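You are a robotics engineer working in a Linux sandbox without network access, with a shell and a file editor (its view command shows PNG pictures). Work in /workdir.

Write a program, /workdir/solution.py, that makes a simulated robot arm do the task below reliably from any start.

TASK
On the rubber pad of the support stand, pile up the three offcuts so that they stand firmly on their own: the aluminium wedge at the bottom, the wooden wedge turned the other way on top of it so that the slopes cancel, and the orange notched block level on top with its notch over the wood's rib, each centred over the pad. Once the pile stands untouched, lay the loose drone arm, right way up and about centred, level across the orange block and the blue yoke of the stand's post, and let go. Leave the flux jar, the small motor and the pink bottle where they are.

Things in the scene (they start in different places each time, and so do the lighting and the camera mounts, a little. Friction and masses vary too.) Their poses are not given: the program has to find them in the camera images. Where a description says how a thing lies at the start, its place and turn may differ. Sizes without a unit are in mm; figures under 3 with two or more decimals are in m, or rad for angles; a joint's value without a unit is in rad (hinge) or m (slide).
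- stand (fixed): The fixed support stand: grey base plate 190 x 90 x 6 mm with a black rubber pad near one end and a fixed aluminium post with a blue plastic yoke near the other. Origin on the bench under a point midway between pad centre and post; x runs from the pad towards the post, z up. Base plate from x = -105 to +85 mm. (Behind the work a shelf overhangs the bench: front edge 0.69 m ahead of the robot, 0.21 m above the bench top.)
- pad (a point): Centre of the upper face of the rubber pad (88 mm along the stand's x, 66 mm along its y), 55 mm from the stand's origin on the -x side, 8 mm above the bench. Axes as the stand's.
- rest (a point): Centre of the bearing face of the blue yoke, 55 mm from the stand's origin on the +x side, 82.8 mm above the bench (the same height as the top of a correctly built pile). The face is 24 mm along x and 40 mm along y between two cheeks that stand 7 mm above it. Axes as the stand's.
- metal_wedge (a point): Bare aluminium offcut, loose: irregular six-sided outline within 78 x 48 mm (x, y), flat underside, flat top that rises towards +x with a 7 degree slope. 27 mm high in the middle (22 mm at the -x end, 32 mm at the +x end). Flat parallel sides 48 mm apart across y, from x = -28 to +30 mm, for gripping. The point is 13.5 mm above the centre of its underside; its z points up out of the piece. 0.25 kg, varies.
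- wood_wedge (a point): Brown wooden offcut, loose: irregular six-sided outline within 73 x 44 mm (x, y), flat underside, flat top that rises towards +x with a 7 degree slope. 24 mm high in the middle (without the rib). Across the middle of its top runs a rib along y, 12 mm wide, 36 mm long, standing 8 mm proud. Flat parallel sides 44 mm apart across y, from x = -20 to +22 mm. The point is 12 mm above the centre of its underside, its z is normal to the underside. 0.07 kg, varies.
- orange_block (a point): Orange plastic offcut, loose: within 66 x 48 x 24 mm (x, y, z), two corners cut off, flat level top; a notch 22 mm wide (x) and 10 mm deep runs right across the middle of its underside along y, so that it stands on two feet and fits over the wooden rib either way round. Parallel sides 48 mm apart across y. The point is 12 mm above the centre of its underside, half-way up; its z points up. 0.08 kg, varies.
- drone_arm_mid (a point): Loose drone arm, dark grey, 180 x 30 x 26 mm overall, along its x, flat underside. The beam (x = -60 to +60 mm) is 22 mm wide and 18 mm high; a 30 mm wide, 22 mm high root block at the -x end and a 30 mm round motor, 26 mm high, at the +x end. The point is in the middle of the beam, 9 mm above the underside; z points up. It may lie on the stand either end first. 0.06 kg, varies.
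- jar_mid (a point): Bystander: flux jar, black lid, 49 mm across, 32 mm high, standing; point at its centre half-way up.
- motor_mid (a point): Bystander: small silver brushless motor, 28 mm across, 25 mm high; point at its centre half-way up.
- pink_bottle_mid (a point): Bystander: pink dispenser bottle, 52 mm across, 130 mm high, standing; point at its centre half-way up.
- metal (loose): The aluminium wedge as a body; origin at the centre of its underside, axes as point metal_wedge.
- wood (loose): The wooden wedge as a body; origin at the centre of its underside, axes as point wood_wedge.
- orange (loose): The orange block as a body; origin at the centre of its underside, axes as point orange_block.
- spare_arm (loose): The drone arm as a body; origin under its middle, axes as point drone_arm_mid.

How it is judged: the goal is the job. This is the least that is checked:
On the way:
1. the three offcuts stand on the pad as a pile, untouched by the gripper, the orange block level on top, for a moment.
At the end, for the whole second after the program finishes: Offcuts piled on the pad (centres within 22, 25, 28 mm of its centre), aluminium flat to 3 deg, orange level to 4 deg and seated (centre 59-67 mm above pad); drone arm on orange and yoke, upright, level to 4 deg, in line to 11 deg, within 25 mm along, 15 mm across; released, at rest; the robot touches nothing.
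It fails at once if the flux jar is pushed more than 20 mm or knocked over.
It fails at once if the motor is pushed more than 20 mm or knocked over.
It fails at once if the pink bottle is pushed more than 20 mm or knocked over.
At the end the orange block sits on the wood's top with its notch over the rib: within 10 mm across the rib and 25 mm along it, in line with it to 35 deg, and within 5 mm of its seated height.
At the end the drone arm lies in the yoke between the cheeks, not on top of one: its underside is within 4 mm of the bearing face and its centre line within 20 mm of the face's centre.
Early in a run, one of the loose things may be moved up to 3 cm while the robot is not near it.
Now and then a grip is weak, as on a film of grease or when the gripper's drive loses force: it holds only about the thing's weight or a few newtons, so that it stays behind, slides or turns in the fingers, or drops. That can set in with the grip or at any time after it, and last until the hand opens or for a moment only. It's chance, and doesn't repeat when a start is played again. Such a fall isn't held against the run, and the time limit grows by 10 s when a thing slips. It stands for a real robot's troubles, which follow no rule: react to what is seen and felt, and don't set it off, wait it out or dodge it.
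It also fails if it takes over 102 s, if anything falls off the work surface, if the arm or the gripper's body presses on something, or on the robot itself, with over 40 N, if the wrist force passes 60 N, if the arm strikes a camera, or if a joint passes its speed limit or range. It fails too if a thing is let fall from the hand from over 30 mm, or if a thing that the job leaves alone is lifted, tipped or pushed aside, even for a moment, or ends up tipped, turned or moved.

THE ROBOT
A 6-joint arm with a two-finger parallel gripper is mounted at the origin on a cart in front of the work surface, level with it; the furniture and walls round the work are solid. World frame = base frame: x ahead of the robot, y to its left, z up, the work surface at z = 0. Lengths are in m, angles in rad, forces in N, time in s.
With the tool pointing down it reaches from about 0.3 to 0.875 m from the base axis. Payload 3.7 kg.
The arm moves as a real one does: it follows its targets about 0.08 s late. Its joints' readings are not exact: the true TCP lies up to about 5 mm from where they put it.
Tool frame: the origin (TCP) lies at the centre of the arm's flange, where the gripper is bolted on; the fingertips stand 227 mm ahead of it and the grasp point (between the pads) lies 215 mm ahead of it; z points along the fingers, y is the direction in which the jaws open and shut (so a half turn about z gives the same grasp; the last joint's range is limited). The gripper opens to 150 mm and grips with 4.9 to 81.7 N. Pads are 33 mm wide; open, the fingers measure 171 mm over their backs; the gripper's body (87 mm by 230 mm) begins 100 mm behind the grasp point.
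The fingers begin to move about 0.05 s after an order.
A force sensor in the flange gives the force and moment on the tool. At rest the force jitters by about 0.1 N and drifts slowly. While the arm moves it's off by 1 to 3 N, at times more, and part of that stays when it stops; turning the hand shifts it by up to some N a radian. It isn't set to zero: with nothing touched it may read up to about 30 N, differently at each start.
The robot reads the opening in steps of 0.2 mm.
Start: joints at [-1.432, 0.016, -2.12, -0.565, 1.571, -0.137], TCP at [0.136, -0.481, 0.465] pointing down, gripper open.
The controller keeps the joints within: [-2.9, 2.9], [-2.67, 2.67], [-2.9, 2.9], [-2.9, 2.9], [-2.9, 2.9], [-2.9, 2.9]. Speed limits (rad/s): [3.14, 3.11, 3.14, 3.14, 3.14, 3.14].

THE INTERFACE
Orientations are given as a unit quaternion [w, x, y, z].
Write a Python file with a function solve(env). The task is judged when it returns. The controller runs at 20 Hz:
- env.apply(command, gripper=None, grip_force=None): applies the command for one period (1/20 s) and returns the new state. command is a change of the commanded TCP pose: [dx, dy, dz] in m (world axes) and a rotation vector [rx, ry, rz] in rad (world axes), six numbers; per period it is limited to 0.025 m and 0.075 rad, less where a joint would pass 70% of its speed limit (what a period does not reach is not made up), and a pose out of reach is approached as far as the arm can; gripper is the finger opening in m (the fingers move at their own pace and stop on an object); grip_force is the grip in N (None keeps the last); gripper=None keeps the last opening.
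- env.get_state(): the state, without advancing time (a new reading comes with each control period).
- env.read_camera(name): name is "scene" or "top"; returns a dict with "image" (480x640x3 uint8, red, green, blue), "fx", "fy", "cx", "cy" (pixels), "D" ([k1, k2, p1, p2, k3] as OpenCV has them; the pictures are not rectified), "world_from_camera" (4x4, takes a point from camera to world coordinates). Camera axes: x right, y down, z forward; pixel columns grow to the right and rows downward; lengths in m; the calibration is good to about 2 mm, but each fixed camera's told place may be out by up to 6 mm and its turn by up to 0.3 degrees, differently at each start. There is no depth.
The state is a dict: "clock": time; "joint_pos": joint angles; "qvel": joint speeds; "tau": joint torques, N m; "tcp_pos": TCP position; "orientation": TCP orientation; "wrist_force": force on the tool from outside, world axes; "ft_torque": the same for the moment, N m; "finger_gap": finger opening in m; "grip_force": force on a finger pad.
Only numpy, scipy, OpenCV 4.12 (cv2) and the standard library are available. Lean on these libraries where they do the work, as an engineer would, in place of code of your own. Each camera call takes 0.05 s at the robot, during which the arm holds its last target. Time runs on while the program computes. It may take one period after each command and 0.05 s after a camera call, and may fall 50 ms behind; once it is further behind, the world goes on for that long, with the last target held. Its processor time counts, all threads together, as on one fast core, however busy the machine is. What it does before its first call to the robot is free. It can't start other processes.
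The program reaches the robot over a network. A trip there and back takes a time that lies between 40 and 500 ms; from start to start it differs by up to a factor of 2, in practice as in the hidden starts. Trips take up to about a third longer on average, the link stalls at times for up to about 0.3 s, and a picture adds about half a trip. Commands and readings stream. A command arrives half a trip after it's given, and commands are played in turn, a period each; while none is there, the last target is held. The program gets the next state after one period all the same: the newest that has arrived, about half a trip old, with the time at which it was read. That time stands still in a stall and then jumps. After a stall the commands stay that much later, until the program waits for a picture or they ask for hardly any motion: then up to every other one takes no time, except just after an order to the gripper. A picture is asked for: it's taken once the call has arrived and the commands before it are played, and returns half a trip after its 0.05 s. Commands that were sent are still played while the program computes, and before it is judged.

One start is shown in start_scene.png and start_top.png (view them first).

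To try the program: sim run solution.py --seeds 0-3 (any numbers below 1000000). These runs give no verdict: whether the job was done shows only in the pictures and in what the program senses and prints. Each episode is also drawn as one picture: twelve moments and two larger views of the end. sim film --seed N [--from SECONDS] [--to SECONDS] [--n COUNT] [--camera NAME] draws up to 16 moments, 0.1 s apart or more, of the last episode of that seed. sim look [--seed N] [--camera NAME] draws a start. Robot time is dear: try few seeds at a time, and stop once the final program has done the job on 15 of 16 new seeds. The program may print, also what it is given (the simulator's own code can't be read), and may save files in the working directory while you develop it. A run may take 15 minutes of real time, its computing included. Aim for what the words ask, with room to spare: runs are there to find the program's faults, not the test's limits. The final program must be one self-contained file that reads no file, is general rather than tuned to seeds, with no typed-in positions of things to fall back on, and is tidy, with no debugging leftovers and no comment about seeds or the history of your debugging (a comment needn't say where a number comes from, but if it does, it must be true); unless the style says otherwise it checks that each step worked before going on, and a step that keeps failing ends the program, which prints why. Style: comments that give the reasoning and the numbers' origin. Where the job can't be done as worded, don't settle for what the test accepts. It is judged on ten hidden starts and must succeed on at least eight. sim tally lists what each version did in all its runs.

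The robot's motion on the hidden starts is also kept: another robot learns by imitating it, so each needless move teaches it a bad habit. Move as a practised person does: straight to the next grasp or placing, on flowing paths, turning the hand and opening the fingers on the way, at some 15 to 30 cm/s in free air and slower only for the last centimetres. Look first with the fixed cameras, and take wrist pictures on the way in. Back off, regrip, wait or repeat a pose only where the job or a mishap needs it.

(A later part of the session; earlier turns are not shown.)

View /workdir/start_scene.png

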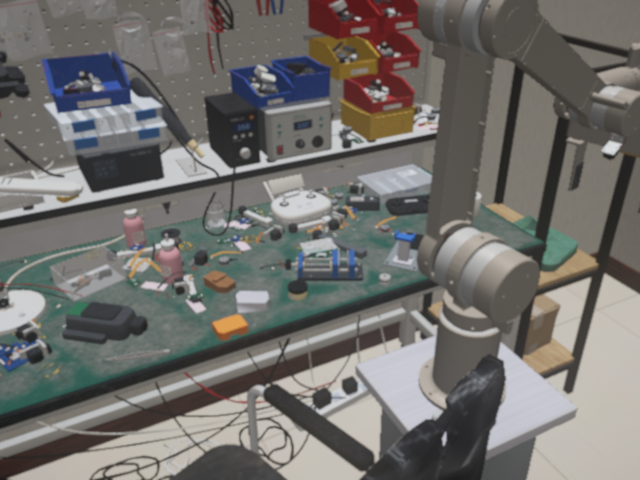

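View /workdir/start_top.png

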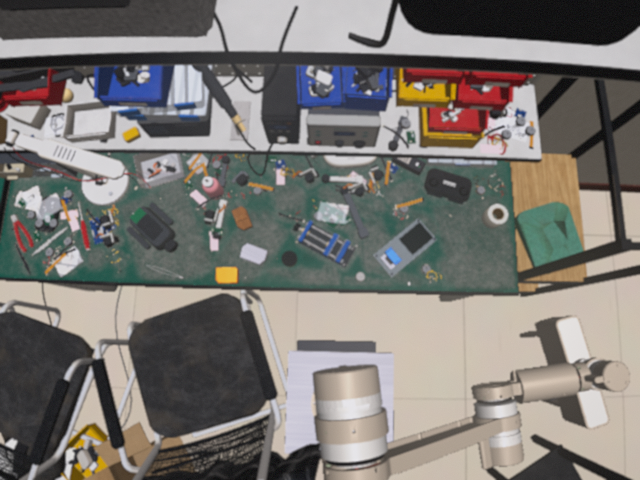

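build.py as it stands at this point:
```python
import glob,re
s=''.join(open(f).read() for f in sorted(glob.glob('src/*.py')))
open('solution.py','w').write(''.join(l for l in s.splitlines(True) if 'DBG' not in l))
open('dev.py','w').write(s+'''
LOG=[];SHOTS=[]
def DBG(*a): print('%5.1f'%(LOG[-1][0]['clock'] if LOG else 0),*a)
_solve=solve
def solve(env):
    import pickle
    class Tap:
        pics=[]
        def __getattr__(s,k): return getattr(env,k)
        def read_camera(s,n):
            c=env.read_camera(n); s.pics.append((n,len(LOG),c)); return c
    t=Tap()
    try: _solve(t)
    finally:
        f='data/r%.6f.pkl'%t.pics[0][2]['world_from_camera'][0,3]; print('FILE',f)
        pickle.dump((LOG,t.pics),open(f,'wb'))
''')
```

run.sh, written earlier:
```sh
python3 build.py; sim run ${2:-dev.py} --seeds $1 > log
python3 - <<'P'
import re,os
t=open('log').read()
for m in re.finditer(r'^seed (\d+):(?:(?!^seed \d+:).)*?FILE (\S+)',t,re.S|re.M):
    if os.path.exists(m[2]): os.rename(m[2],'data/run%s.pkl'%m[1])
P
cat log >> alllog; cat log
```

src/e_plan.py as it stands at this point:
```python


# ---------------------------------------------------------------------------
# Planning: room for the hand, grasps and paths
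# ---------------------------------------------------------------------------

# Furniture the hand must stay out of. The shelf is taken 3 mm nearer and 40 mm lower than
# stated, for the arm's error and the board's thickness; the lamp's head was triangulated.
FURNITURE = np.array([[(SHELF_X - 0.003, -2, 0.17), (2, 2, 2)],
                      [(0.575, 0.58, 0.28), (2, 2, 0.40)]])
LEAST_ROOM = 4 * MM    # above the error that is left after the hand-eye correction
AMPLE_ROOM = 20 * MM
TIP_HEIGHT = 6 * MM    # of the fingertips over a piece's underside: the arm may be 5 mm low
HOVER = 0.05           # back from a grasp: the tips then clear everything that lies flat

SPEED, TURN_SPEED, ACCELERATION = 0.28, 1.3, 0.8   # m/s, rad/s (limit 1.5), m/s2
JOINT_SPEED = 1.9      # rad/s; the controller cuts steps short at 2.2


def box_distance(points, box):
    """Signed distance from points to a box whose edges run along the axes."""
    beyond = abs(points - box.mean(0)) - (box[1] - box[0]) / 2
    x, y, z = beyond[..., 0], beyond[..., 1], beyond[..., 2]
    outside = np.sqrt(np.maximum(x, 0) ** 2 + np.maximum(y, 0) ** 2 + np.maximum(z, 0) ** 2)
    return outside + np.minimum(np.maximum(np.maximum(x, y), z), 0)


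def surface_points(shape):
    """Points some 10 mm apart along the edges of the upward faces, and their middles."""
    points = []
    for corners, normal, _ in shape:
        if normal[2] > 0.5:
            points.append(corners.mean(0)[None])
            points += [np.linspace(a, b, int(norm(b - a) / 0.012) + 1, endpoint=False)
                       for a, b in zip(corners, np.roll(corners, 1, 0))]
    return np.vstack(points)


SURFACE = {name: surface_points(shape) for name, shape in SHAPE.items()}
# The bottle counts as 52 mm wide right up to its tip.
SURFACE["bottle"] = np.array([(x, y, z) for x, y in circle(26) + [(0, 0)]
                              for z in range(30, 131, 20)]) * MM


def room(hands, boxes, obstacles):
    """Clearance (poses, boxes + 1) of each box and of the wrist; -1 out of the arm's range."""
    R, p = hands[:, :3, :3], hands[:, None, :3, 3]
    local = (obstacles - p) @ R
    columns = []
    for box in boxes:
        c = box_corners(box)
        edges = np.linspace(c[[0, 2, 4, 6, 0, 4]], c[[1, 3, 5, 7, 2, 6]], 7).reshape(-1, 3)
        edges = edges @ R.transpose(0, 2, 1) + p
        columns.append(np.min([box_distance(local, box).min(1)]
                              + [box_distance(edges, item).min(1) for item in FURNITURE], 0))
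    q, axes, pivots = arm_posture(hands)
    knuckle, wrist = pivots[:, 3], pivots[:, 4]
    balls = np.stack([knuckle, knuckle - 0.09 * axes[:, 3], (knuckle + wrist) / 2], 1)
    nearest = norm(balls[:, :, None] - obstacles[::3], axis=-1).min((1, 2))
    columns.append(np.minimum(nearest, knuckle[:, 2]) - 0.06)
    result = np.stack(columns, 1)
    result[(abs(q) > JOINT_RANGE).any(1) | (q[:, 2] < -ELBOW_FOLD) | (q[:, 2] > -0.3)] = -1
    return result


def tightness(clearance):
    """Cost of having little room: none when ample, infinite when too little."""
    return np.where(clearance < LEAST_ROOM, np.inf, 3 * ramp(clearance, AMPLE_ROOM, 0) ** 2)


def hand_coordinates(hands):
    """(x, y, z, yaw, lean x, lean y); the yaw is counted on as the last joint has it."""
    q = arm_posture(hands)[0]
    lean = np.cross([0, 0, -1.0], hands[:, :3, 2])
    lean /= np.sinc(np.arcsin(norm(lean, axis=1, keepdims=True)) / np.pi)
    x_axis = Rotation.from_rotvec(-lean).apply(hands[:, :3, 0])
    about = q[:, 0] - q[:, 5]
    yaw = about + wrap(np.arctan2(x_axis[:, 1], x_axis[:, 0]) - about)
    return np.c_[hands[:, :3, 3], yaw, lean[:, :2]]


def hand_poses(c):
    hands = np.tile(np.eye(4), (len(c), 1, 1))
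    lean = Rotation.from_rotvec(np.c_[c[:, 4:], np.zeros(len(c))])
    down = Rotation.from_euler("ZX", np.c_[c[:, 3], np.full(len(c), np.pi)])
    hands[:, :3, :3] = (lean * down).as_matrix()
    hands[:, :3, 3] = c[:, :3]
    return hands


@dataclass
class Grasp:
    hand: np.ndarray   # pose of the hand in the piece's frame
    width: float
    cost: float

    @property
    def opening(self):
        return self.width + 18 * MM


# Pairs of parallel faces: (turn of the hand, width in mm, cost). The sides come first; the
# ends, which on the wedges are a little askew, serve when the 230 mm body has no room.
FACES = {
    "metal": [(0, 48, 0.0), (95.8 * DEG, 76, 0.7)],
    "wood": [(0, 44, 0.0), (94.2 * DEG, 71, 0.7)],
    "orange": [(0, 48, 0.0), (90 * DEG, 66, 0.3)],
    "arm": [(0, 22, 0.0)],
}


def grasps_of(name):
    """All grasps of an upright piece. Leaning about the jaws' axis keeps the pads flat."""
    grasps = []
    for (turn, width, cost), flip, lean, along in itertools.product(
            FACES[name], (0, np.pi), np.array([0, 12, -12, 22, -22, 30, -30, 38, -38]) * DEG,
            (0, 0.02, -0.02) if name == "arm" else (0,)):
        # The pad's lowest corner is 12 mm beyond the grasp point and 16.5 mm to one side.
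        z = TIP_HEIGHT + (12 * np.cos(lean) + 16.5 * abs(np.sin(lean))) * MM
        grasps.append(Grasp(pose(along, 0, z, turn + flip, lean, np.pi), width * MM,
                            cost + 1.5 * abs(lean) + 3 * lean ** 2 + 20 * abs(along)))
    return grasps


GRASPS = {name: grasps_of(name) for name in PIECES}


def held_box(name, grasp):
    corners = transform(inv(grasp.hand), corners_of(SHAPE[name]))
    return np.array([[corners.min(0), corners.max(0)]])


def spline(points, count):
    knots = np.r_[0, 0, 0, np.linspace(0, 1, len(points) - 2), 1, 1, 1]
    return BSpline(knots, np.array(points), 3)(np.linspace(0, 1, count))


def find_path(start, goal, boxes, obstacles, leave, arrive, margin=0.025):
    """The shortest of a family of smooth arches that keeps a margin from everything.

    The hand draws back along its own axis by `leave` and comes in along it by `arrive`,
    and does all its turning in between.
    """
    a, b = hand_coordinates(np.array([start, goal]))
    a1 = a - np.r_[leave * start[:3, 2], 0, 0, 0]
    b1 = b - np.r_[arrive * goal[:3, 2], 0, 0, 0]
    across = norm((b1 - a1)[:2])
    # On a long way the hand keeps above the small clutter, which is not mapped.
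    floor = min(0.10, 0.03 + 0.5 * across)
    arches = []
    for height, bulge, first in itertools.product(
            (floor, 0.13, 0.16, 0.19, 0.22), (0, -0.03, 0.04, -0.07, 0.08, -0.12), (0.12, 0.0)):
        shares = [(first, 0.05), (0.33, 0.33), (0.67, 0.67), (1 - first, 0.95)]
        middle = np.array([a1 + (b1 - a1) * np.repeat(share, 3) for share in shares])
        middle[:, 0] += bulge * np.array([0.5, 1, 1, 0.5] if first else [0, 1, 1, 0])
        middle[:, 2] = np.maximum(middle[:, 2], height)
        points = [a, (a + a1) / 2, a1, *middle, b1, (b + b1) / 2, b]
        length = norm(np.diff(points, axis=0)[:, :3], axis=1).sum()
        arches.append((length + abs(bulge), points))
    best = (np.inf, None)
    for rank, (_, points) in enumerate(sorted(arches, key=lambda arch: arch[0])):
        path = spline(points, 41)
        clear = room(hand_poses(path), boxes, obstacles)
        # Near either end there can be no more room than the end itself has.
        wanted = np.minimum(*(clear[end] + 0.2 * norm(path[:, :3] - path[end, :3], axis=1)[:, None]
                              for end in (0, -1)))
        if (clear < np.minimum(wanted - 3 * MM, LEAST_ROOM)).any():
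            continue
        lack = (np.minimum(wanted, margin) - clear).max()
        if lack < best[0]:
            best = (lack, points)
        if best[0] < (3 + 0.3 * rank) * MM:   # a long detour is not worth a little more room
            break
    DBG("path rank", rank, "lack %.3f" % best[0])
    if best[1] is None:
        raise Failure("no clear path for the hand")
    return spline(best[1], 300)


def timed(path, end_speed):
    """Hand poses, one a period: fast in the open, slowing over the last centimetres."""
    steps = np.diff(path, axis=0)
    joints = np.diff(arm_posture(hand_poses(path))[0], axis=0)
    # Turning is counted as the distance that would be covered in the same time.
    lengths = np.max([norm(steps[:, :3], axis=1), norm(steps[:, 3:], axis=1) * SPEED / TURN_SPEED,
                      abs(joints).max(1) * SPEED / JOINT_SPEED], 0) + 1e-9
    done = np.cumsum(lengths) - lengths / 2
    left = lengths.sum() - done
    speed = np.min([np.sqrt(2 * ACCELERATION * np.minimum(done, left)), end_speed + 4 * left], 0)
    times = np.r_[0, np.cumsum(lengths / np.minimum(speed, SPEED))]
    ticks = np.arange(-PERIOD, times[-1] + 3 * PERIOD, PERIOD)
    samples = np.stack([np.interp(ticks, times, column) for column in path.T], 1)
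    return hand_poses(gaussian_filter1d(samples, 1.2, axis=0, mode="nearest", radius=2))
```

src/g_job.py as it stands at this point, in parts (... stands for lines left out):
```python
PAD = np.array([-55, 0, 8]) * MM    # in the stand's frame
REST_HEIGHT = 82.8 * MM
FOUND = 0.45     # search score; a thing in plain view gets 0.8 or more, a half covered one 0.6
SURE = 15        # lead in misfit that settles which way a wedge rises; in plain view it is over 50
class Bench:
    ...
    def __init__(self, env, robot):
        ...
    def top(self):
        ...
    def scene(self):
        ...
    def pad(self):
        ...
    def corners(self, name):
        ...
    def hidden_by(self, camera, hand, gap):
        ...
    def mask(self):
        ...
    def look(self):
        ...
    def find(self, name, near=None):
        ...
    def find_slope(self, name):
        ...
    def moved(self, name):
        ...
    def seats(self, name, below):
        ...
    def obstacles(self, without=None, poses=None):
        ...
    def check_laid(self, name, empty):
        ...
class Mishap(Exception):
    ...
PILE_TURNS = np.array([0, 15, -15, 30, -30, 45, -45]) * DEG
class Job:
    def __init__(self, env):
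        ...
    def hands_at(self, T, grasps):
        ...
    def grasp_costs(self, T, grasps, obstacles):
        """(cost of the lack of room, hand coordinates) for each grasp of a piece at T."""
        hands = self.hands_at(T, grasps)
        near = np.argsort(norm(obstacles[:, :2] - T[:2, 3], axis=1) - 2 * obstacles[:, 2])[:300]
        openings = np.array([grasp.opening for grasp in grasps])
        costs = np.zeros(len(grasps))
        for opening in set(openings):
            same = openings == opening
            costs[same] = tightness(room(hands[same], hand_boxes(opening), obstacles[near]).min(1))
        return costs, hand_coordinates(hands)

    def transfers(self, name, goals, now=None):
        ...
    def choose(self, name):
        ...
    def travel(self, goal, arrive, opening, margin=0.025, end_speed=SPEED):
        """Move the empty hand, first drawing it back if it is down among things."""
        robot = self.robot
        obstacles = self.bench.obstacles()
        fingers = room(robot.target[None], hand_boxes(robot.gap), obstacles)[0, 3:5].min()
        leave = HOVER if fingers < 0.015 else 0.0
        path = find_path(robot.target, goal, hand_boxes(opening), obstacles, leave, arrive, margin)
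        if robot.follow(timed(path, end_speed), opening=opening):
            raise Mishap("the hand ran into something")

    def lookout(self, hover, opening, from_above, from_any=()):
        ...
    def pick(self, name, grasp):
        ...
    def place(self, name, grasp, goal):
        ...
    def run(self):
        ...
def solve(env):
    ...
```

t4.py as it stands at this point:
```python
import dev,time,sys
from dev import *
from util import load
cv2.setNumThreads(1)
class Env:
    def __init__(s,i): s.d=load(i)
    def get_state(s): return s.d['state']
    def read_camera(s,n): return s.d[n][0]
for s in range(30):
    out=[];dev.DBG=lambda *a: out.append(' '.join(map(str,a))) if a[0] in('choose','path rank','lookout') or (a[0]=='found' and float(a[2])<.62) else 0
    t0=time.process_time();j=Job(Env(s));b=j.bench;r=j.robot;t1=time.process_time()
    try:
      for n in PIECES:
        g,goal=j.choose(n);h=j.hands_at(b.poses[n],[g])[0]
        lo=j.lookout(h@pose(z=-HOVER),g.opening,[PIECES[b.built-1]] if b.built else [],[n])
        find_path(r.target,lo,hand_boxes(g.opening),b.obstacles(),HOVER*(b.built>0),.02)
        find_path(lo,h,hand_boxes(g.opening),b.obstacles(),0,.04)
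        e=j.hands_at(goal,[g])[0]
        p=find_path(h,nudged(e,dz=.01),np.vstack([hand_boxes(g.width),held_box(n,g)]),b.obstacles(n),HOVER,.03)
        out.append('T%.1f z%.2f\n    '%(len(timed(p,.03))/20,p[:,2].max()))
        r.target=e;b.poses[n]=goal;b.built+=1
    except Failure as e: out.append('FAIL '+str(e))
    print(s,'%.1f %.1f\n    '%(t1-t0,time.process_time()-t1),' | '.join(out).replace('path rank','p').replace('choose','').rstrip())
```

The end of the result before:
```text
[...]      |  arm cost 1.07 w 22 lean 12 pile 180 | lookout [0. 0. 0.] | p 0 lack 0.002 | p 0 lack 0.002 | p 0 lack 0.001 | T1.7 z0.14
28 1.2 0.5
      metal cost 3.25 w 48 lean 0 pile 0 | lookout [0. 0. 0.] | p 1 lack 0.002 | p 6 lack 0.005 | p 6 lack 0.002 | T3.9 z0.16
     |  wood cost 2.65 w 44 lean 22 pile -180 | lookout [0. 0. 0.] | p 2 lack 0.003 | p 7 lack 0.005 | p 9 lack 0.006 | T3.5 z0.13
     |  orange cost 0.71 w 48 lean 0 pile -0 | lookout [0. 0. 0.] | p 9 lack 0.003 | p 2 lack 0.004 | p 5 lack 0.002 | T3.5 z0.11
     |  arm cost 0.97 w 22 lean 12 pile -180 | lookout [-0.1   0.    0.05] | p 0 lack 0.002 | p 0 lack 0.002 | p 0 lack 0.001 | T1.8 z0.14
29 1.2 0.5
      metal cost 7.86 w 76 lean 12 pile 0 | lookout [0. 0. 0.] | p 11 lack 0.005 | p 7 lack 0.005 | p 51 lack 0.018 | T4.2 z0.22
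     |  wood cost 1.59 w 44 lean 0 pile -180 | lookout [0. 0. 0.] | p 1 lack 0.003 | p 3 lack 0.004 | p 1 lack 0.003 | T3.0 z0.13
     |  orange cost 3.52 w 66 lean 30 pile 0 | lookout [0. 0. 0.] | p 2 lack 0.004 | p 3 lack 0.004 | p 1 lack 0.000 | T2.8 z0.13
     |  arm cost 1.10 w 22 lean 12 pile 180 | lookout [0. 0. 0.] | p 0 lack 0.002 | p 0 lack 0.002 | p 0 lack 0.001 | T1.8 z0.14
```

```bash
cd /workdir; export OMP_NUM_THREADS=1 OPENBLAS_NUM_THREADS=1; cat > ed.py <<'E'
def sub(f,*pairs):
    s=open('src/'+f).read()
    for a,b in zip(pairs[::2],pairs[1::2]):
        assert a in s,a
        s=s.replace(a,b)
    open('src/'+f,'w').write(s)
E
python3 - <<'E'
from ed import sub
sub('e_plan.py','leave, arrive, margin=0.025):','leave, arrive, margin=0.025, end_boxes=None):',
'''    and does all its turning in between.
    """
''','''    and does all its turning in between. `end_boxes` holds for the second half of the way,
    if the fingers' opening changes.
    """
    end_boxes = boxes if end_boxes is None else end_boxes
''',
'''        clear = room(hand_poses(path), boxes, obstacles)
''','''        hands = hand_poses(path)
        clear = np.vstack([room(hands[:20], boxes, obstacles),
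                           room(hands[20:], end_boxes, obstacles)])
''',
'''        wanted = np.minimum(*(clear[end] + 0.2 * norm(path[:, :3] - path[end, :3], axis=1)[:, None]
                              for end in (0, -1)))
''','''        away = norm(path[:, :3] - path[[0, -1], None, :3], axis=-1, keepdims=True)
        wanted = (clear[[0, -1], None] + 0.25 * np.maximum(away - 0.04, 0)).min(0)
''')
sub('g_job.py','''        near = np.argsort(''','''        # What the piece rests on is not in the way: the fingertips stay above its underside.
        obstacles = obstacles[transform(inv(T), obstacles)[:, 2] > 3 * MM]
        near = np.argsort(''',
'''find_path(robot.target, goal, hand_boxes(opening), obstacles, leave, arrive, margin)''','''find_path(robot.target, goal, hand_boxes(robot.gap), obstacles, leave, arrive,
                         margin, hand_boxes(opening))''')
s=open('t4.py').read()
s=s.replace("find_path(r.target,lo,hand_boxes(g.opening),b.obstacles(),HOVER*(b.built>0),.02)","find_path(r.target,lo,hand_boxes(op),b.obstacles(),HOVER*(b.built>0),.02,end_boxes=hand_boxes(g.opening));op=g.opening").replace("    try:","    op=.15\n    if 'motor' in b.poses: out.append('md %.0f\\n    '%min(1e3*norm((b.poses['motor']-b.poses[n])[:2,3]) for n in OFFCUTS))\n    try:").replace("float(a[2])<.62","a[1]=='motor'").replace(".rstrip()",".replace('lookout [0. 0. 0.] | ','').replace(' lack','').replace('\\n     |',' ||').rstrip()")
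open('t4.py','w').write(s)
E
python3 build.py; python3 t4.py | sed -E 's/p [0-9] -?0.00[0-3] \| //g; s/pile -?(0|180) //g; s/cost //g;s/lean 0 //g'; bash run.sh 1-2
```

```text
0 1.3 0.4
     found motor 1.19 [ 0.384 -0.094  0.   ] 0.0 | md 237 ||  metal 1.72 w 48 lean 12 | p 0 -0.006 | p 5 0.004 | T2.8 z0.13 ||  wood 0.52 w 44 | T2.5 z0.13 ||  orange 0.62 w 66 | T3.2 z0.13 ||  arm 0.52 w 22 | p 14 0.007 | T1.7 z0.14
1 1.2 0.3
     found motor 1.01 [0.597 0.362 0.   ] 0.0 | md 99 ||  metal 1.44 w 48 | lookout [0.   0.08 0.05] | p 0 -0.039 | T2.8 z0.10 ||  wood 0.63 w 44 | T3.3 z0.10 ||  orange 1.17 w 48 | p 12 0.000 | T2.5 z0.11 ||  arm 0.31 w 22 | lookout [-0.05  0.08  0.05] | T1.8 z0.14
2 1.2 0.3
     found motor 1.19 [0.576 0.356 0.   ] 0.0 | md 154 ||  metal 2.24 w 76 | T3.2 z0.13 ||  wood 0.29 w 44 | T3.2 z0.13 ||  orange 0.62 w 66 | T3.0 z0.13 ||  arm 0.62 w 22 | lookout [0.   0.04 0.05] | T1.8 z0.14
3 1.2 0.3
     found motor 0.93 [0.573 0.365 0.   ] 0.0 | md 76 ||  metal 0.95 w 48 | p 5 0.004 | T3.0 z0.10 ||  wood 0.05 w 44 | T2.9 z0.10 ||  orange 0.52 w 48 | T2.4 z0.11 ||  arm 0.61 w 22 lean 12 | T1.9 z0.14
4 1.2 0.4
     found motor 0.88 [0.606 0.38  0.   ] 0.0 | md 111 ||  metal 2.58 w 48 | lookout [0.   0.   0.05] | p 0 -0.004 | T3.5 z0.16 ||  wood 1.35 w 71 | p 9 0.005 | T3.9 z0.13 ||  orange 2.22 w 48 lean 30 | p 4 0.004 | T2.9 z0.13 ||  arm 0.33 w 22 | lookout [0.   0.04 0.05] | T1.8 z0.14
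5 1.2 0.3
     found motor 1.14 [ 0.36  -0.088  0.   ] 0.0 | md 345 ||  metal 1.97 w 76 | T3.0 z0.10 ||  wood 0.29 w 44 | T2.5 z0.10 ||  orange 0.62 w 66 | T3.2 z0.11 ||  arm 0.31 w 22 | T1.7 z0.14
6 1.2 0.3
     found motor 1.12 [ 0.387 -0.097  0.   ] 0.0 | md 284 ||  metal 1.96 w 48 lean 12 | p 4 -0.007 | T3.0 z0.13 ||  wood 1.13 w 71 | p 11 0.006 | p 5 0.004 | T3.4 z0.13 ||  orange 0.52 w 48 | T2.5 z0.11 ||  arm 0.06 w 22 | lookout [0.   0.04 0.05] | T1.6 z0.14
7 1.2 0.3
     found motor 0.92 [0.6   0.365 0.   ] 0.0 | md 110 ||  metal 1.88 w 48 | T3.2 z0.10 ||  wood 1.09 w 44 lean 12 | T3.4 z0.13 ||  orange 0.71 w 48 | lookout [0.   0.   0.05] | T2.9 z0.11 ||  arm 0.16 w 22 | lookout [-0.05 -0.08  0.05] | T1.6 z0.14
8 1.2 0.4
     found motor 1.21 [ 0.408 -0.067  0.   ] 0.0 | md 278 ||  metal 2.50 w 76 lean 12 | T3.0 z0.13 ||  wood 1.06 w 44 lean 12 | p 15 0.006 | p 14 0.007 | T3.5 z0.16 ||  orange 0.63 w 66 | lookout [0.   0.   0.05] | T2.6 z0.11 ||  arm 0.31 w 22 | T1.9 z0.14
9 1.2 0.3
     found motor 1.16 [0.378 0.305 0.   ] 0.0 | md 138 ||  metal 1.71 w 48 | T2.7 z0.10 ||  wood 1.63 w 71 | T2.5 z0.10 ||  orange 0.51 w 66 | T3.2 z0.11 ||  arm 0.31 w 22 | lookout [-0.05  0.    0.05] | T1.8 z0.14
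10 1.3 0.3
     found motor 1.13 [0.357 0.299 0.   ] 0.0 | md 82 ||  metal 0.92 w 48 | p 11 0.006 | T3.0 z0.13 ||  wood 0.02 w 44 | T3.5 z0.13 ||  orange 0.59 w 48 | T2.9 z0.13 ||  arm 0.45 w 22 | T2.0 z0.14
11 1.3 0.3
     found motor 1.21 [0.354 0.341 0.   ] 0.0 | md 93 ||  metal 3.09 w 48 | T3.8 z0.16 ||  wood 1.32 w 71 | T3.5 z0.16 ||  orange 2.50 w 48 lean 22 | T2.9 z0.13 ||  arm 0.40 w 22 | T1.9 z0.14
12 1.3 0.2
     found motor 0.77 [0.6   0.392 0.   ] 0.0 | md 41 ||  metal 10.88 w 48 | p 4 0.004 | T3.1 z0.10 ||  wood 1.47 w 44 | p 10 0.001 | T4.1 z0.16 ||  orange inf w 48 | FAIL no room for the hand to take the orange
13 1.3 0.4
     found motor 1.07 [ 0.375 -0.07   0.   ] 0.0 | md 318 ||  metal 3.33 w 48 | T3.3 z0.13 ||  wood 3.34 w 71 lean 22 | T3.4 z0.13 ||  orange 0.49 w 66 | p 23 0.009 | p 12 0.007 | T4.0 z0.11 ||  arm 0.31 w 22 | lookout [0.   0.04 0.05] | T1.7 z0.14
14 1.3 0.3
     found motor 1.23 [0.372 0.299 0.   ] 0.0 | md 101 ||  metal 2.10 w 48 lean 12 pile 165 | T2.6 z0.13 ||  wood 0.67 w 44 pile -15 | T3.0 z0.10 ||  orange 0.82 w 48 pile 165 | T2.6 z0.11 ||  arm 0.07 w 22 | lookout [0.   0.04 0.05] | T1.8 z0.14
15 1.2 0.3
     found motor 0.91 [0.6   0.389 0.   ] 0.0 | md 52 ||  metal 0.96 w 48 | T3.5 z0.10 ||  wood 0.45 w 44 | p 5 0.004 | T3.2 z0.10 ||  orange 0.62 w 66 | T3.4 z0.13 ||  arm 0.31 w 22 | lookout [0.   0.08 0.05] | T1.9 z0.14
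16 1.2 0.3
     found motor 1.15 [0.354 0.284 0.   ] 0.0 | md 90 ||  metal 1.12 w 48 | T2.8 z0.10 ||  wood 0.31 w 44 | T3.4 z0.10 ||  orange 0.62 w 66 | T2.6 z0.11 ||  arm 0.31 w 22 | T1.6 z0.14
17 1.2 0.3
     found motor 1.11 [0.369 0.269 0.   ] 0.0 | md 121 ||  metal 1.85 w 76 | T3.2 z0.10 ||  wood 0.33 w 44 | T2.5 z0.10 ||  orange 0.62 w 66 | T2.4 z0.11 ||  arm 0.31 w 22 | T1.6 z0.14
18 1.2 0.4
     found motor 1.01 [0.6   0.389 0.   ] 0.0 | md 104 ||  metal 2.30 w 48 | p 6 0.004 | T3.9 z0.16 ||  wood 1.74 w 71 | lookout [ 0.   -0.12  0.05] | T3.2 z0.16 ||  orange 0.38 w 66 | T3.4 z0.13 ||  arm 0.31 w 22 | T1.8 z0.14
19 1.2 0.3
     found motor 1.15 [ 0.396 -0.091  0.   ] 0.0 | md 320 ||  metal 1.48 w 76 | T3.1 z0.16 ||  wood 0.33 w 44 | T3.4 z0.13 ||  orange 0.62 w 48 | T2.8 z0.11 ||  arm 0.23 w 22 | T1.6 z0.14
20 1.2 0.3
     found motor 0.79 [0.621 0.365 0.   ] 0.0 | md 87 ||  metal 0.74 w 48 | T2.9 z0.13 ||  wood 0.21 w 44 | T3.2 z0.10 ||  orange 0.62 w 66 | T3.0 z0.11 ||  arm 0.31 w 22 | T1.7 z0.14
21 1.2 0.3
     found motor 1.10 [0.42 0.23 0.  ] 0.0 | md 95 ||  metal 3.32 w 76 | T3.8 z0.10 ||  wood 2.59 w 44 lean 30 | p 5 0.004 | T3.4 z0.13 ||  orange 0.66 w 66 | T3.5 z0.13 ||  arm 0.57 w 22 | T1.9 z0.14
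22 1.2 0.3
     found motor 1.17 [0.378 0.278 0.   ] 0.0 | md 95 ||  metal 1.57 w 48 lean 12 | T2.9 z0.13 ||  wood 1.01 w 44 | T2.8 z0.10 ||  orange 1.11 w 48 | T3.2 z0.11 ||  arm 0.14 w 22 | lookout [0.   0.04 0.05] | T1.7 z0.14
23 1.2 0.4
     found motor 1.17 [0.426 0.41  0.   ] 0.0 | md 126 ||  metal 2.18 w 76 lean 12 | p 6 0.004 | T3.9 z0.16 ||  wood 0.34 w 44 | T3.5 z0.13 ||  orange 0.34 w 48 | T3.2 z0.13 ||  arm 0.16 w 22 | p 21 0.009 | T2.1 z0.14
24 1.2 0.3
     found motor 1.06 [0.6   0.392 0.   ] 0.0 | md 106 ||  metal 1.11 w 48 | T3.2 z0.10 ||  wood 1.18 w 44 lean 12 | p 11 0.000 | T3.0 z0.13 ||  orange 0.46 w 48 | T3.9 z0.11 ||  arm 0.09 w 22 | lookout [0.   0.08 0.05] | T1.6 z0.14
25 1.2 0.2
     found motor 1.00 [0.594 0.38  0.   ] 0.0 | md 143 ||  metal 2.07 w 48 lean 22 | T3.2 z0.13 ||  wood 0.64 w 44 | T3.2 z0.10 ||  orange 0.62 w 66 | T3.0 z0.13 ||  arm 0.71 w 22 | T1.9 z0.14
26 1.2 0.3
     found motor 0.91 [0.624 0.482 0.   ] 0.0 | md 133 ||  metal 2.25 w 48 | T3.5 z0.10 ||  wood 0.63 w 44 | T2.9 z0.10 ||  orange 1.97 w 48 | T3.2 z0.12 ||  arm 0.07 w 22 | lookout [0.   0.04 0.05] | T1.7 z0.14
27 1.3 0.3
     found motor 1.16 [ 0.393 -0.115  0.   ] 0.0 | md 418 ||  metal 3.22 w 48 | T3.0 z0.10 ||  wood 1.91 w 71 lean 12 | T3.4 z0.13 ||  orange 1.79 w 48 lean 22 | T2.9 z0.13 ||  arm 0.25 w 22 | T1.7 z0.14
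28 1.4 0.4
     found motor 1.13 [0.366 0.26  0.   ] 0.0 | md 78 ||  metal 1.78 w 48 | p 5 0.004 | T3.7 z0.10 ||  wood 1.69 w 71 | T3.6 z0.13 ||  orange 0.57 w 66 | p 7 0.005 | p 5 0.004 | T3.5 z0.11 ||  arm 0.52 w 22 | lookout [ 0.   -0.08  0.05] | T1.8 z0.14
29 1.3 0.6
     found motor 1.20 [ 0.402 -0.067  0.   ] 0.0 | md 262 ||  metal 6.57 w 76 lean 12 | p 11 0.005 | p 49 0.017 | T4.2 z0.22 ||  wood 0.71 w 44 | T3.0 z0.13 ||  orange 2.57 w 66 lean 30 | T2.8 z0.13 ||  arm 0.33 w 22 | T1.8 z0.14
seed 1: stopped at 7.09 s: the force at the wrist passed 60 N (7.09 s, 1.43 s of it while the program computed)
  peaks (forces smoothed over 0.04 s; joint_speed as a share of its limit): {'wrist_N': 61.06, 'joint_speed': 0.28}
  printed:
      0.0 learn [-4.6  6.3] [-4.6  6.3] 2.0
      0.0 found stand 0.89 [ 0.5156 -0.2828  0.    ] -141.0
      0.0 found orange 1.10 [0.6315 0.1634 0.    ] -4.4
      0.0 found bottle 0.70 [0.3565 0.2936 0.    ] 0.0
      0.0 found wood 1.10 [0.4984 0.3693 0.    ] 16.1
      0.0 found metal 1.17 [0.498  0.2483 0.    ] -4.7
      0.0 found arm 0.81 [ 0.5017 -0.1287  0.    ] -6.0
      0.0 found jar 1.15 [ 0.378 -0.052  0.   ] 0.0
      0.0 found motor 1.01 [0.597 0.362 0.   ] 0.0
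      0.0 slope metal [ 64. 109.] -5
      0.0 slope wood [192. 293.] 16
      0.0 choose metal cost 1.44 w 48 lean 0 pile -180
      0.0 lookout [0.   0.08 0.05]
      0.0 path rank 0 lack -0.039
      6.0 learn [-2.2  4.6] [1.5 1.5] 0.3
      6.0 moved 5.9917 {'orange': False, 'bottle': None, 'wood': False, 'metal': True, 'arm': False, 'jar': False, 'motor': False}
      6.0 choose metal cost 1.05 w 48 lean 0 pile -180
      6.0 path rank 0 lack 0.000
    FILE data/r0.228675.pkl
seed 2: stopped at 26.28 s: the force at the wrist passed 60 N (26.28 s, 1.39 s of it while the program computed)
  peaks (forces smoothed over 0.04 s; joint_speed as a share of its limit): {'wrist_N': 60.41, 'joint_speed': 0.32}
  printed:
      0.0 learn [ 2.5 -1.8] [ 2.5 -1.8] 0.3
      0.0 found stand 0.87 [ 0.4501 -0.2855  0.    ] 135.2
      0.0 found orange 1.11 [0.4671 0.2098 0.    ] 38.4
      0.0 found bottle 0.73 [0.5138 0.43   0.    ] 0.0
      0.0 found wood 1.12 [0.4052 0.2807 0.    ] 102.6
      0.0 found metal 1.17 [0.6156 0.2074 0.    ] 104.0
      0.0 found arm 0.81 [ 0.4431 -0.1357  0.    ] -1.1
      0.0 found jar 1.16 [ 0.378 -0.067  0.   ] 0.0
      0.0 found motor 1.19 [0.576 0.356 0.   ] 0.0
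      0.0 slope metal [273. 129.] -81
      0.0 slope wood [215. 121.] -80
      0.0 choose metal cost 2.24 w 76 lean 0 pile 0
      0.0 lookout [0. 0. 0.]
      0.0 path rank 0 lack 0.000
      6.2 learn [6.5 0.4] [4.4 1.2] 1.3
      6.2 moved 6.1667 {'orange': True, 'bottle': False, 'wood': False, 'metal': False, 'arm': False, 'jar': False, 'motor': False}
      6.2 choose metal cost 1.91 w 76 lean 0 pile 0
      6.2 path rank 0 lack 0.000
      7.5 picked metal 7.5417 0.07646399999999999 24.9996199272573
      7.5 path rank 2 lack 0.000
     11.6 touch metal 11.6 0.8 0.07646399999999999 24.97875209850463
     11.9 learn [ 5.4 -4.1] [ 0.4 -2.6] 2.9
     11.9 choose wood cost 0.29 w 44 lean 0 pile 180
     11.9 lookout [0. 0. 0.]
     11.9 path rank 6 lack 0.000
     16.1 learn [8.1 0.8] [2.9 0.3] 5.8
     16.1 laid metal 0.98 40 [-0.5 -1.1] 1.0
     16.1 moved 16.05 {'orange': True, 'bottle': False, 'wood': False, 'metal': False, 'arm': False, 'jar': False, 'motor': False}
     16.1 choose wood cost 0.13 w 44 lean 0 pile -179
     16.1 path rank 0 lack 0.000
     17.5 picked wood 17.4667 0.043896 24.98616150347516
     17.5 path rank 1 lack 0.000
     21.6 touch wood 21.6167 0.4 0.043896 25.003218620549887
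     22.0 choose orange cost 0.62 w 66 lean 0 pile -179
     22.0 lookout [0. 0. 0.]
     22.0 path rank 2 lack 0.000
     25.5 learn [8.8 1.2] [1.9 1.1] 5.2
     25.5 laid wood 0.99 64 [ 0.4 -1. ] 1.1
     25.5 moved 25.5333 {'orange': True, 'bottle': False, 'wood': False, 'metal': True, 'arm': False, 'jar': False, 'motor': False}
     25.5 choose orange cost 0.58 w 66 lean 0 pile -178
     25.5 path rank 0 lack 0.000
    FILE data/r0.214947.pkl
seed 1 drawn, picture: /workdir/pics/film_33_1.png
seed 2 drawn, picture: /workdir/pics/film_33_2.png
2 run
```

```bash
cd /workdir; cat > lg.py <<'E'
import pickle,sys,numpy as np
L,P=pickle.load(open('data/run%s.pkl'%sys.argv[1],'rb'))
for a,b in zip(sys.argv[2::2],sys.argv[3::2]):
  for s,T in L:
    if float(a)<=s['clock']<=float(b): print('%.2f cmdz %.1f z %.1f'%(s['clock'],(T[2,3]-.215*T[2,2]-.215)*1e3,(s['tcp_pos'][2]-.215)*1e3),s['tcp_pos'][:2].round(3),s['wrist_force'].round(1),s['ft_torque'].round(2),'%.1f %.1f'%(s['finger_gap']*1e3,s['grip_force']))
  print()
E
python3 lg.py 2 6.9 8.1 10.7 12.1 21.2 22.1 25.8 27
```

View /workdir/pics/film_33_2.png

```text
6.95 cmdz 21.3 z 28.8 [0.609 0.207] [-0.6  0.1 -6.1] [ 0.09 -0.01 -0.01] 94.0 0.0
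6.98 cmdz 19.8 z 26.9 [0.609 0.207] [-0.4 -0.4 -5.6] [ 0.08 -0.   -0.03] 94.0 0.0
7.03 cmdz 18.8 z 24.6 [0.609 0.207] [-0.9 -0.1 -5.9] [ 0.09 -0.   -0.01] 94.0 0.0
7.09 cmdz 18.2 z 22.6 [0.609 0.207] [-0.9 -0.5 -6.1] [ 0.11  0.01 -0.01] 94.0 0.0
7.15 cmdz 18.0 z 21.0 [0.609 0.207] [-0.5  0.2 -5.5] [ 0.1   0.01 -0.01] 94.0 0.0
7.20 cmdz 18.0 z 19.9 [0.609 0.207] [-1.3 -0.1 -5.6] [ 0.09  0.01 -0.02] 94.0 0.0
7.23 cmdz 18.0 z 19.3 [0.609 0.207] [-1.4 -0.3 -5.7] [ 0.11 -0.01 -0.02] 94.0 0.0
7.30 cmdz 18.0 z 18.6 [0.609 0.207] [-1.2 -0.1 -5.7] [ 0.07  0.01 -0.02] 94.0 0.0
7.33 cmdz 18.0 z 18.4 [0.609 0.207] [-1.3  0.1 -6. ] [ 0.1  -0.   -0.01] 94.0 0.0
7.40 cmdz 18.0 z 18.5 [0.609 0.207] [-1.4  0.1 -5.6] [ 0.09 -0.01 -0.02] 91.2 0.0
7.43 cmdz 18.0 z 18.5 [0.609 0.207] [-1.2  0.  -5.6] [ 0.12 -0.   -0.03] 86.9 0.0
7.50 cmdz 18.0 z 18.5 [0.609 0.207] [-1.1  0.  -5.4] [-0.14 -0.15  0.02] 76.5 21.5
7.54 cmdz 18.0 z 18.4 [0.609 0.207] [-0.6 -0.  -6.7] [ 0.18 -0.11 -0.03] 76.5 25.0
7.60 cmdz 18.2 z 18.4 [0.609 0.207] [-0.6  0.  -6.5] [ 0.14 -0.14 -0.01] 76.5 25.0
7.63 cmdz 19.0 z 18.5 [0.609 0.207] [-0.5 -0.1 -6.8] [ 0.14 -0.14 -0.03] 76.5 25.0
7.70 cmdz 21.1 z 18.4 [0.609 0.207] [-0.4  0.2 -6.6] [ 0.14 -0.15 -0.01] 76.5 25.0
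7.74 cmdz 24.9 z 18.5 [0.609 0.207] [-0.6 -0.  -6.5] [ 0.14 -0.13 -0.01] 76.5 25.0
7.79 cmdz 30.7 z 18.5 [0.609 0.207] [-0.2  0.2 -7.3] [ 0.15 -0.21 -0.02] 76.5 25.0
7.85 cmdz 38.5 z 18.7 [0.609 0.207] [-1.2 -0.2 -9.6] [ 0.09 -0.02 -0.03] 76.5 25.0
7.90 cmdz 48.0 z 20.2 [0.609 0.207] [ -1.6  -0.8 -10.6] [ 0.1   0.02 -0.02] 76.5 25.0
7.95 cmdz 58.9 z 24.0 [0.608 0.207] [ -1.3  -0.5 -10.3] [ 0.14  0.01 -0.01] 76.5 25.0
8.00 cmdz 70.3 z 30.3 [0.608 0.207] [ -0.4   0.  -10.1] [ 0.18  0.02 -0.  ] 76.5 25.0
8.04 cmdz 81.3 z 37.2 [0.608 0.206] [ -0.6   1.6 -10.3] [0.17 0.01 0.01] 76.5 25.0
8.10 cmdz 91.4 z 49.2 [0.608 0.204] [ 0.3  0.5 -8.7] [ 0.29 -0.02 -0.  ] 76.5 25.0

10.75 cmdz 33.0 z 40.6 [ 0.484 -0.323] [-0.5 -2.5 -9.4] [-0.06 -0.06  0.04] 76.5 25.0
10.80 cmdz 32.4 z 38.2 [ 0.484 -0.323] [-1.  -2.6 -8.4] [-0.05 -0.06  0.03] 76.5 25.0
10.84 cmdz 31.8 z 36.5 [ 0.484 -0.323] [-1.3 -3.2 -9.1] [-0.04 -0.06  0.04] 76.5 25.0
10.90 cmdz 31.2 z 34.7 [ 0.484 -0.323] [-0.8 -2.7 -8.9] [-0.04 -0.04  0.04] 76.5 25.0
10.94 cmdz 30.6 z 34.0 [ 0.484 -0.323] [-0.9 -2.8 -9.5] [-0.05 -0.05  0.04] 76.5 25.0
10.99 cmdz 30.0 z 33.6 [ 0.484 -0.323] [-0.4 -3.  -9.1] [-0.03 -0.02  0.06] 76.5 25.0
11.04 cmdz 29.4 z 33.5 [ 0.484 -0.323] [-0.7 -2.7 -8.7] [-0.05 -0.06  0.04] 76.5 25.0
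11.10 cmdz 28.8 z 33.1 [ 0.484 -0.323] [-0.8 -2.6 -8.6] [-0.05 -0.05  0.04] 76.5 25.0
11.13 cmdz 28.2 z 32.7 [ 0.484 -0.323] [-0.7 -2.5 -8.6] [-0.06 -0.05  0.03] 76.5 25.0
11.20 cmdz 27.6 z 31.6 [ 0.484 -0.323] [-0.8 -2.2 -8.3] [-0.04 -0.05  0.04] 76.5 25.0
11.24 cmdz 27.0 z 31.0 [ 0.484 -0.323] [-1.1 -2.5 -8.3] [-0.03 -0.07  0.04] 76.5 25.0
11.30 cmdz 26.4 z 30.0 [ 0.484 -0.323] [-1.  -2.1 -8.2] [-0.04 -0.03  0.04] 76.5 25.0
11.35 cmdz 25.8 z 29.3 [ 0.484 -0.323] [-1.  -2.6 -8.5] [-0.04 -0.05  0.02] 76.5 25.0
11.40 cmdz 25.2 z 28.7 [ 0.484 -0.323] [-1.  -2.5 -8.3] [-0.04 -0.05  0.05] 76.5 25.0
11.45 cmdz 24.6 z 28.0 [ 0.484 -0.323] [-1.4 -2.7 -8.5] [-0.03 -0.05  0.06] 76.5 25.0
11.50 cmdz 24.0 z 27.4 [ 0.484 -0.323] [-1.2 -3.  -8.5] [-0.04 -0.04  0.03] 76.5 25.0
11.55 cmdz 23.4 z 26.8 [ 0.484 -0.323] [-1.7  0.1 -3.2] [ 0.72  0.26 -0.01] 76.5 25.0
11.60 cmdz 26.8 z 26.6 [ 0.483 -0.323] [-12.7   8.2  16.4] [3.24 3.4  0.09] 76.5 25.0
11.64 cmdz 26.8 z 26.5 [ 0.483 -0.322] [-12.9   7.6  16.4] [3.04 3.43 0.14] 76.5 25.0
11.68 cmdz 26.8 z 26.4 [ 0.483 -0.322] [-14.1   6.8  17.6] [3.06 3.73 0.21] 76.5 25.0
11.75 cmdz 26.8 z 26.0 [ 0.483 -0.322] [-18.5  10.9  26.6] [3.98 4.8  0.35] 76.5 25.1
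11.80 cmdz 26.8 z 26.0 [ 0.483 -0.322] [-12.3   6.4  13.3] [2.33 2.84 0.3 ] 76.5 25.1
11.84 cmdz 26.8 z 26.2 [ 0.483 -0.322] [-0.7 -2.2 -8.2] [-0.05 -0.07  0.06] 76.6 4.0
11.89 cmdz 26.8 z 26.5 [ 0.483 -0.322] [-0.9 -2.4 -6. ] [-0.02 -0.02  0.04] 81.2 0.0
11.94 cmdz 26.8 z 26.6 [ 0.483 -0.323] [-0.7 -2.6 -5.6] [-0.04 -0.06  0.05] 88.3 0.0

21.21 cmdz 52.5 z 56.3 [ 0.502 -0.339] [-0.5 -1.  -6.4] [-0.03 -0.17  0.01] 43.9 25.0
21.27 cmdz 51.9 z 55.4 [ 0.502 -0.339] [-0.3 -0.8 -6.7] [-0.03 -0.17  0.  ] 43.9 25.0
21.32 cmdz 51.3 z 54.7 [ 0.502 -0.339] [-0.  -0.7 -6.8] [-0.04 -0.18  0.01] 43.9 25.0
21.36 cmdz 50.7 z 54.2 [ 0.502 -0.339] [-0.2 -0.9 -6.5] [-0.02 -0.17  0.01] 43.9 25.0
21.42 cmdz 50.1 z 53.4 [ 0.502 -0.339] [ 0.4 -0.7 -7. ] [-0.04 -0.17  0.01] 43.9 25.0
21.47 cmdz 49.5 z 52.8 [ 0.502 -0.339] [-0.1 -1.  -6.8] [-0.02 -0.18  0.  ] 43.9 25.0
21.52 cmdz 48.9 z 52.2 [ 0.502 -0.339] [ 0.1 -1.1 -6.8] [-0.04 -0.18  0.03] 43.9 25.0
21.56 cmdz 48.3 z 51.9 [ 0.502 -0.339] [-4.1  2.3  6.4] [1.35 1.13 0.07] 43.9 25.0
21.62 cmdz 51.9 z 51.9 [ 0.503 -0.34 ] [-3.3  2.3  5.3] [1.33 0.94 0.05] 43.9 25.0
21.67 cmdz 51.9 z 51.8 [ 0.503 -0.34 ] [-4.3  2.5  8.7] [1.47 1.13 0.06] 43.9 25.0
21.72 cmdz 51.9 z 51.7 [ 0.503 -0.34 ] [-6.   2.8 12.9] [1.73 1.62 0.05] 43.9 25.0
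21.74 cmdz 51.9 z 51.6 [ 0.503 -0.34 ] [-7.4  4.  14.9] [1.95 2.04 0.06] 43.9 25.0
21.82 cmdz 51.9 z 51.6 [ 0.503 -0.34 ] [ 1.5 -2.2 -0.7] [-0.04 -0.27  0.04] 43.9 25.0
21.86 cmdz 51.9 z 51.6 [ 0.503 -0.34 ] [ 0.3 -2.  -5.7] [-0.03 -0.15  0.  ] 44.6 0.0
21.92 cmdz 51.9 z 51.6 [ 0.502 -0.34 ] [ 0.4 -1.8 -6.1] [ 0.01 -0.16  0.02] 51.0 0.0
21.96 cmdz 51.9 z 51.5 [ 0.502 -0.339] [ 0.3 -2.  -6.1] [-0.01 -0.16  0.03] 57.0 0.0
22.02 cmdz 52.1 z 51.4 [ 0.502 -0.339] [ 0.5 -2.4 -6.2] [-0.   -0.15  0.02] 60.5 0.0
22.07 cmdz 52.9 z 51.3 [ 0.502 -0.339] [ 0.6 -2.2 -6.2] [-0.02 -0.15  0.04] 61.4 0.0

25.83 cmdz 51.9 z 67.5 [0.459 0.21 ] [-0.  -1.5 -5.2] [ 0.07 -0.07  0.02] 84.1 0.0
25.88 cmdz 45.6 z 66.3 [0.459 0.21 ] [ 0.  -1.6 -4.9] [ 0.06 -0.05  0.01] 84.1 0.0
25.93 cmdz 39.8 z 62.8 [0.459 0.21 ] [ 0.4 -1.4 -4.9] [ 0.04 -0.08  0.01] 84.1 0.0
25.98 cmdz 34.9 z 58.7 [0.459 0.21 ] [ 0.3 -1.7 -5.3] [ 0.05 -0.07  0.02] 84.1 0.0
26.03 cmdz 30.9 z 51.4 [0.459 0.21 ] [-0.  -1.1 -5.6] [ 0.06 -0.07  0.03] 84.1 0.0
26.08 cmdz 27.7 z 44.6 [0.458 0.21 ] [-0.4 -1.8 -5.8] [ 0.07 -0.07  0.02] 84.1 0.0
26.13 cmdz 25.0 z 38.2 [0.458 0.21 ] [-0.3 -1.1 -6.4] [ 0.04 -0.07  0.03] 84.1 0.0
26.18 cmdz 22.9 z 33.8 [0.458 0.21 ] [-18.7  -8.9  44.8] [0.45 2.57 0.4 ] 83.9 26.8
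26.22 cmdz 30.8 z 33.8 [0.459 0.21 ] [-16.6  -3.8  46.7] [1.15 2.12 0.46] 83.9 25.1
```

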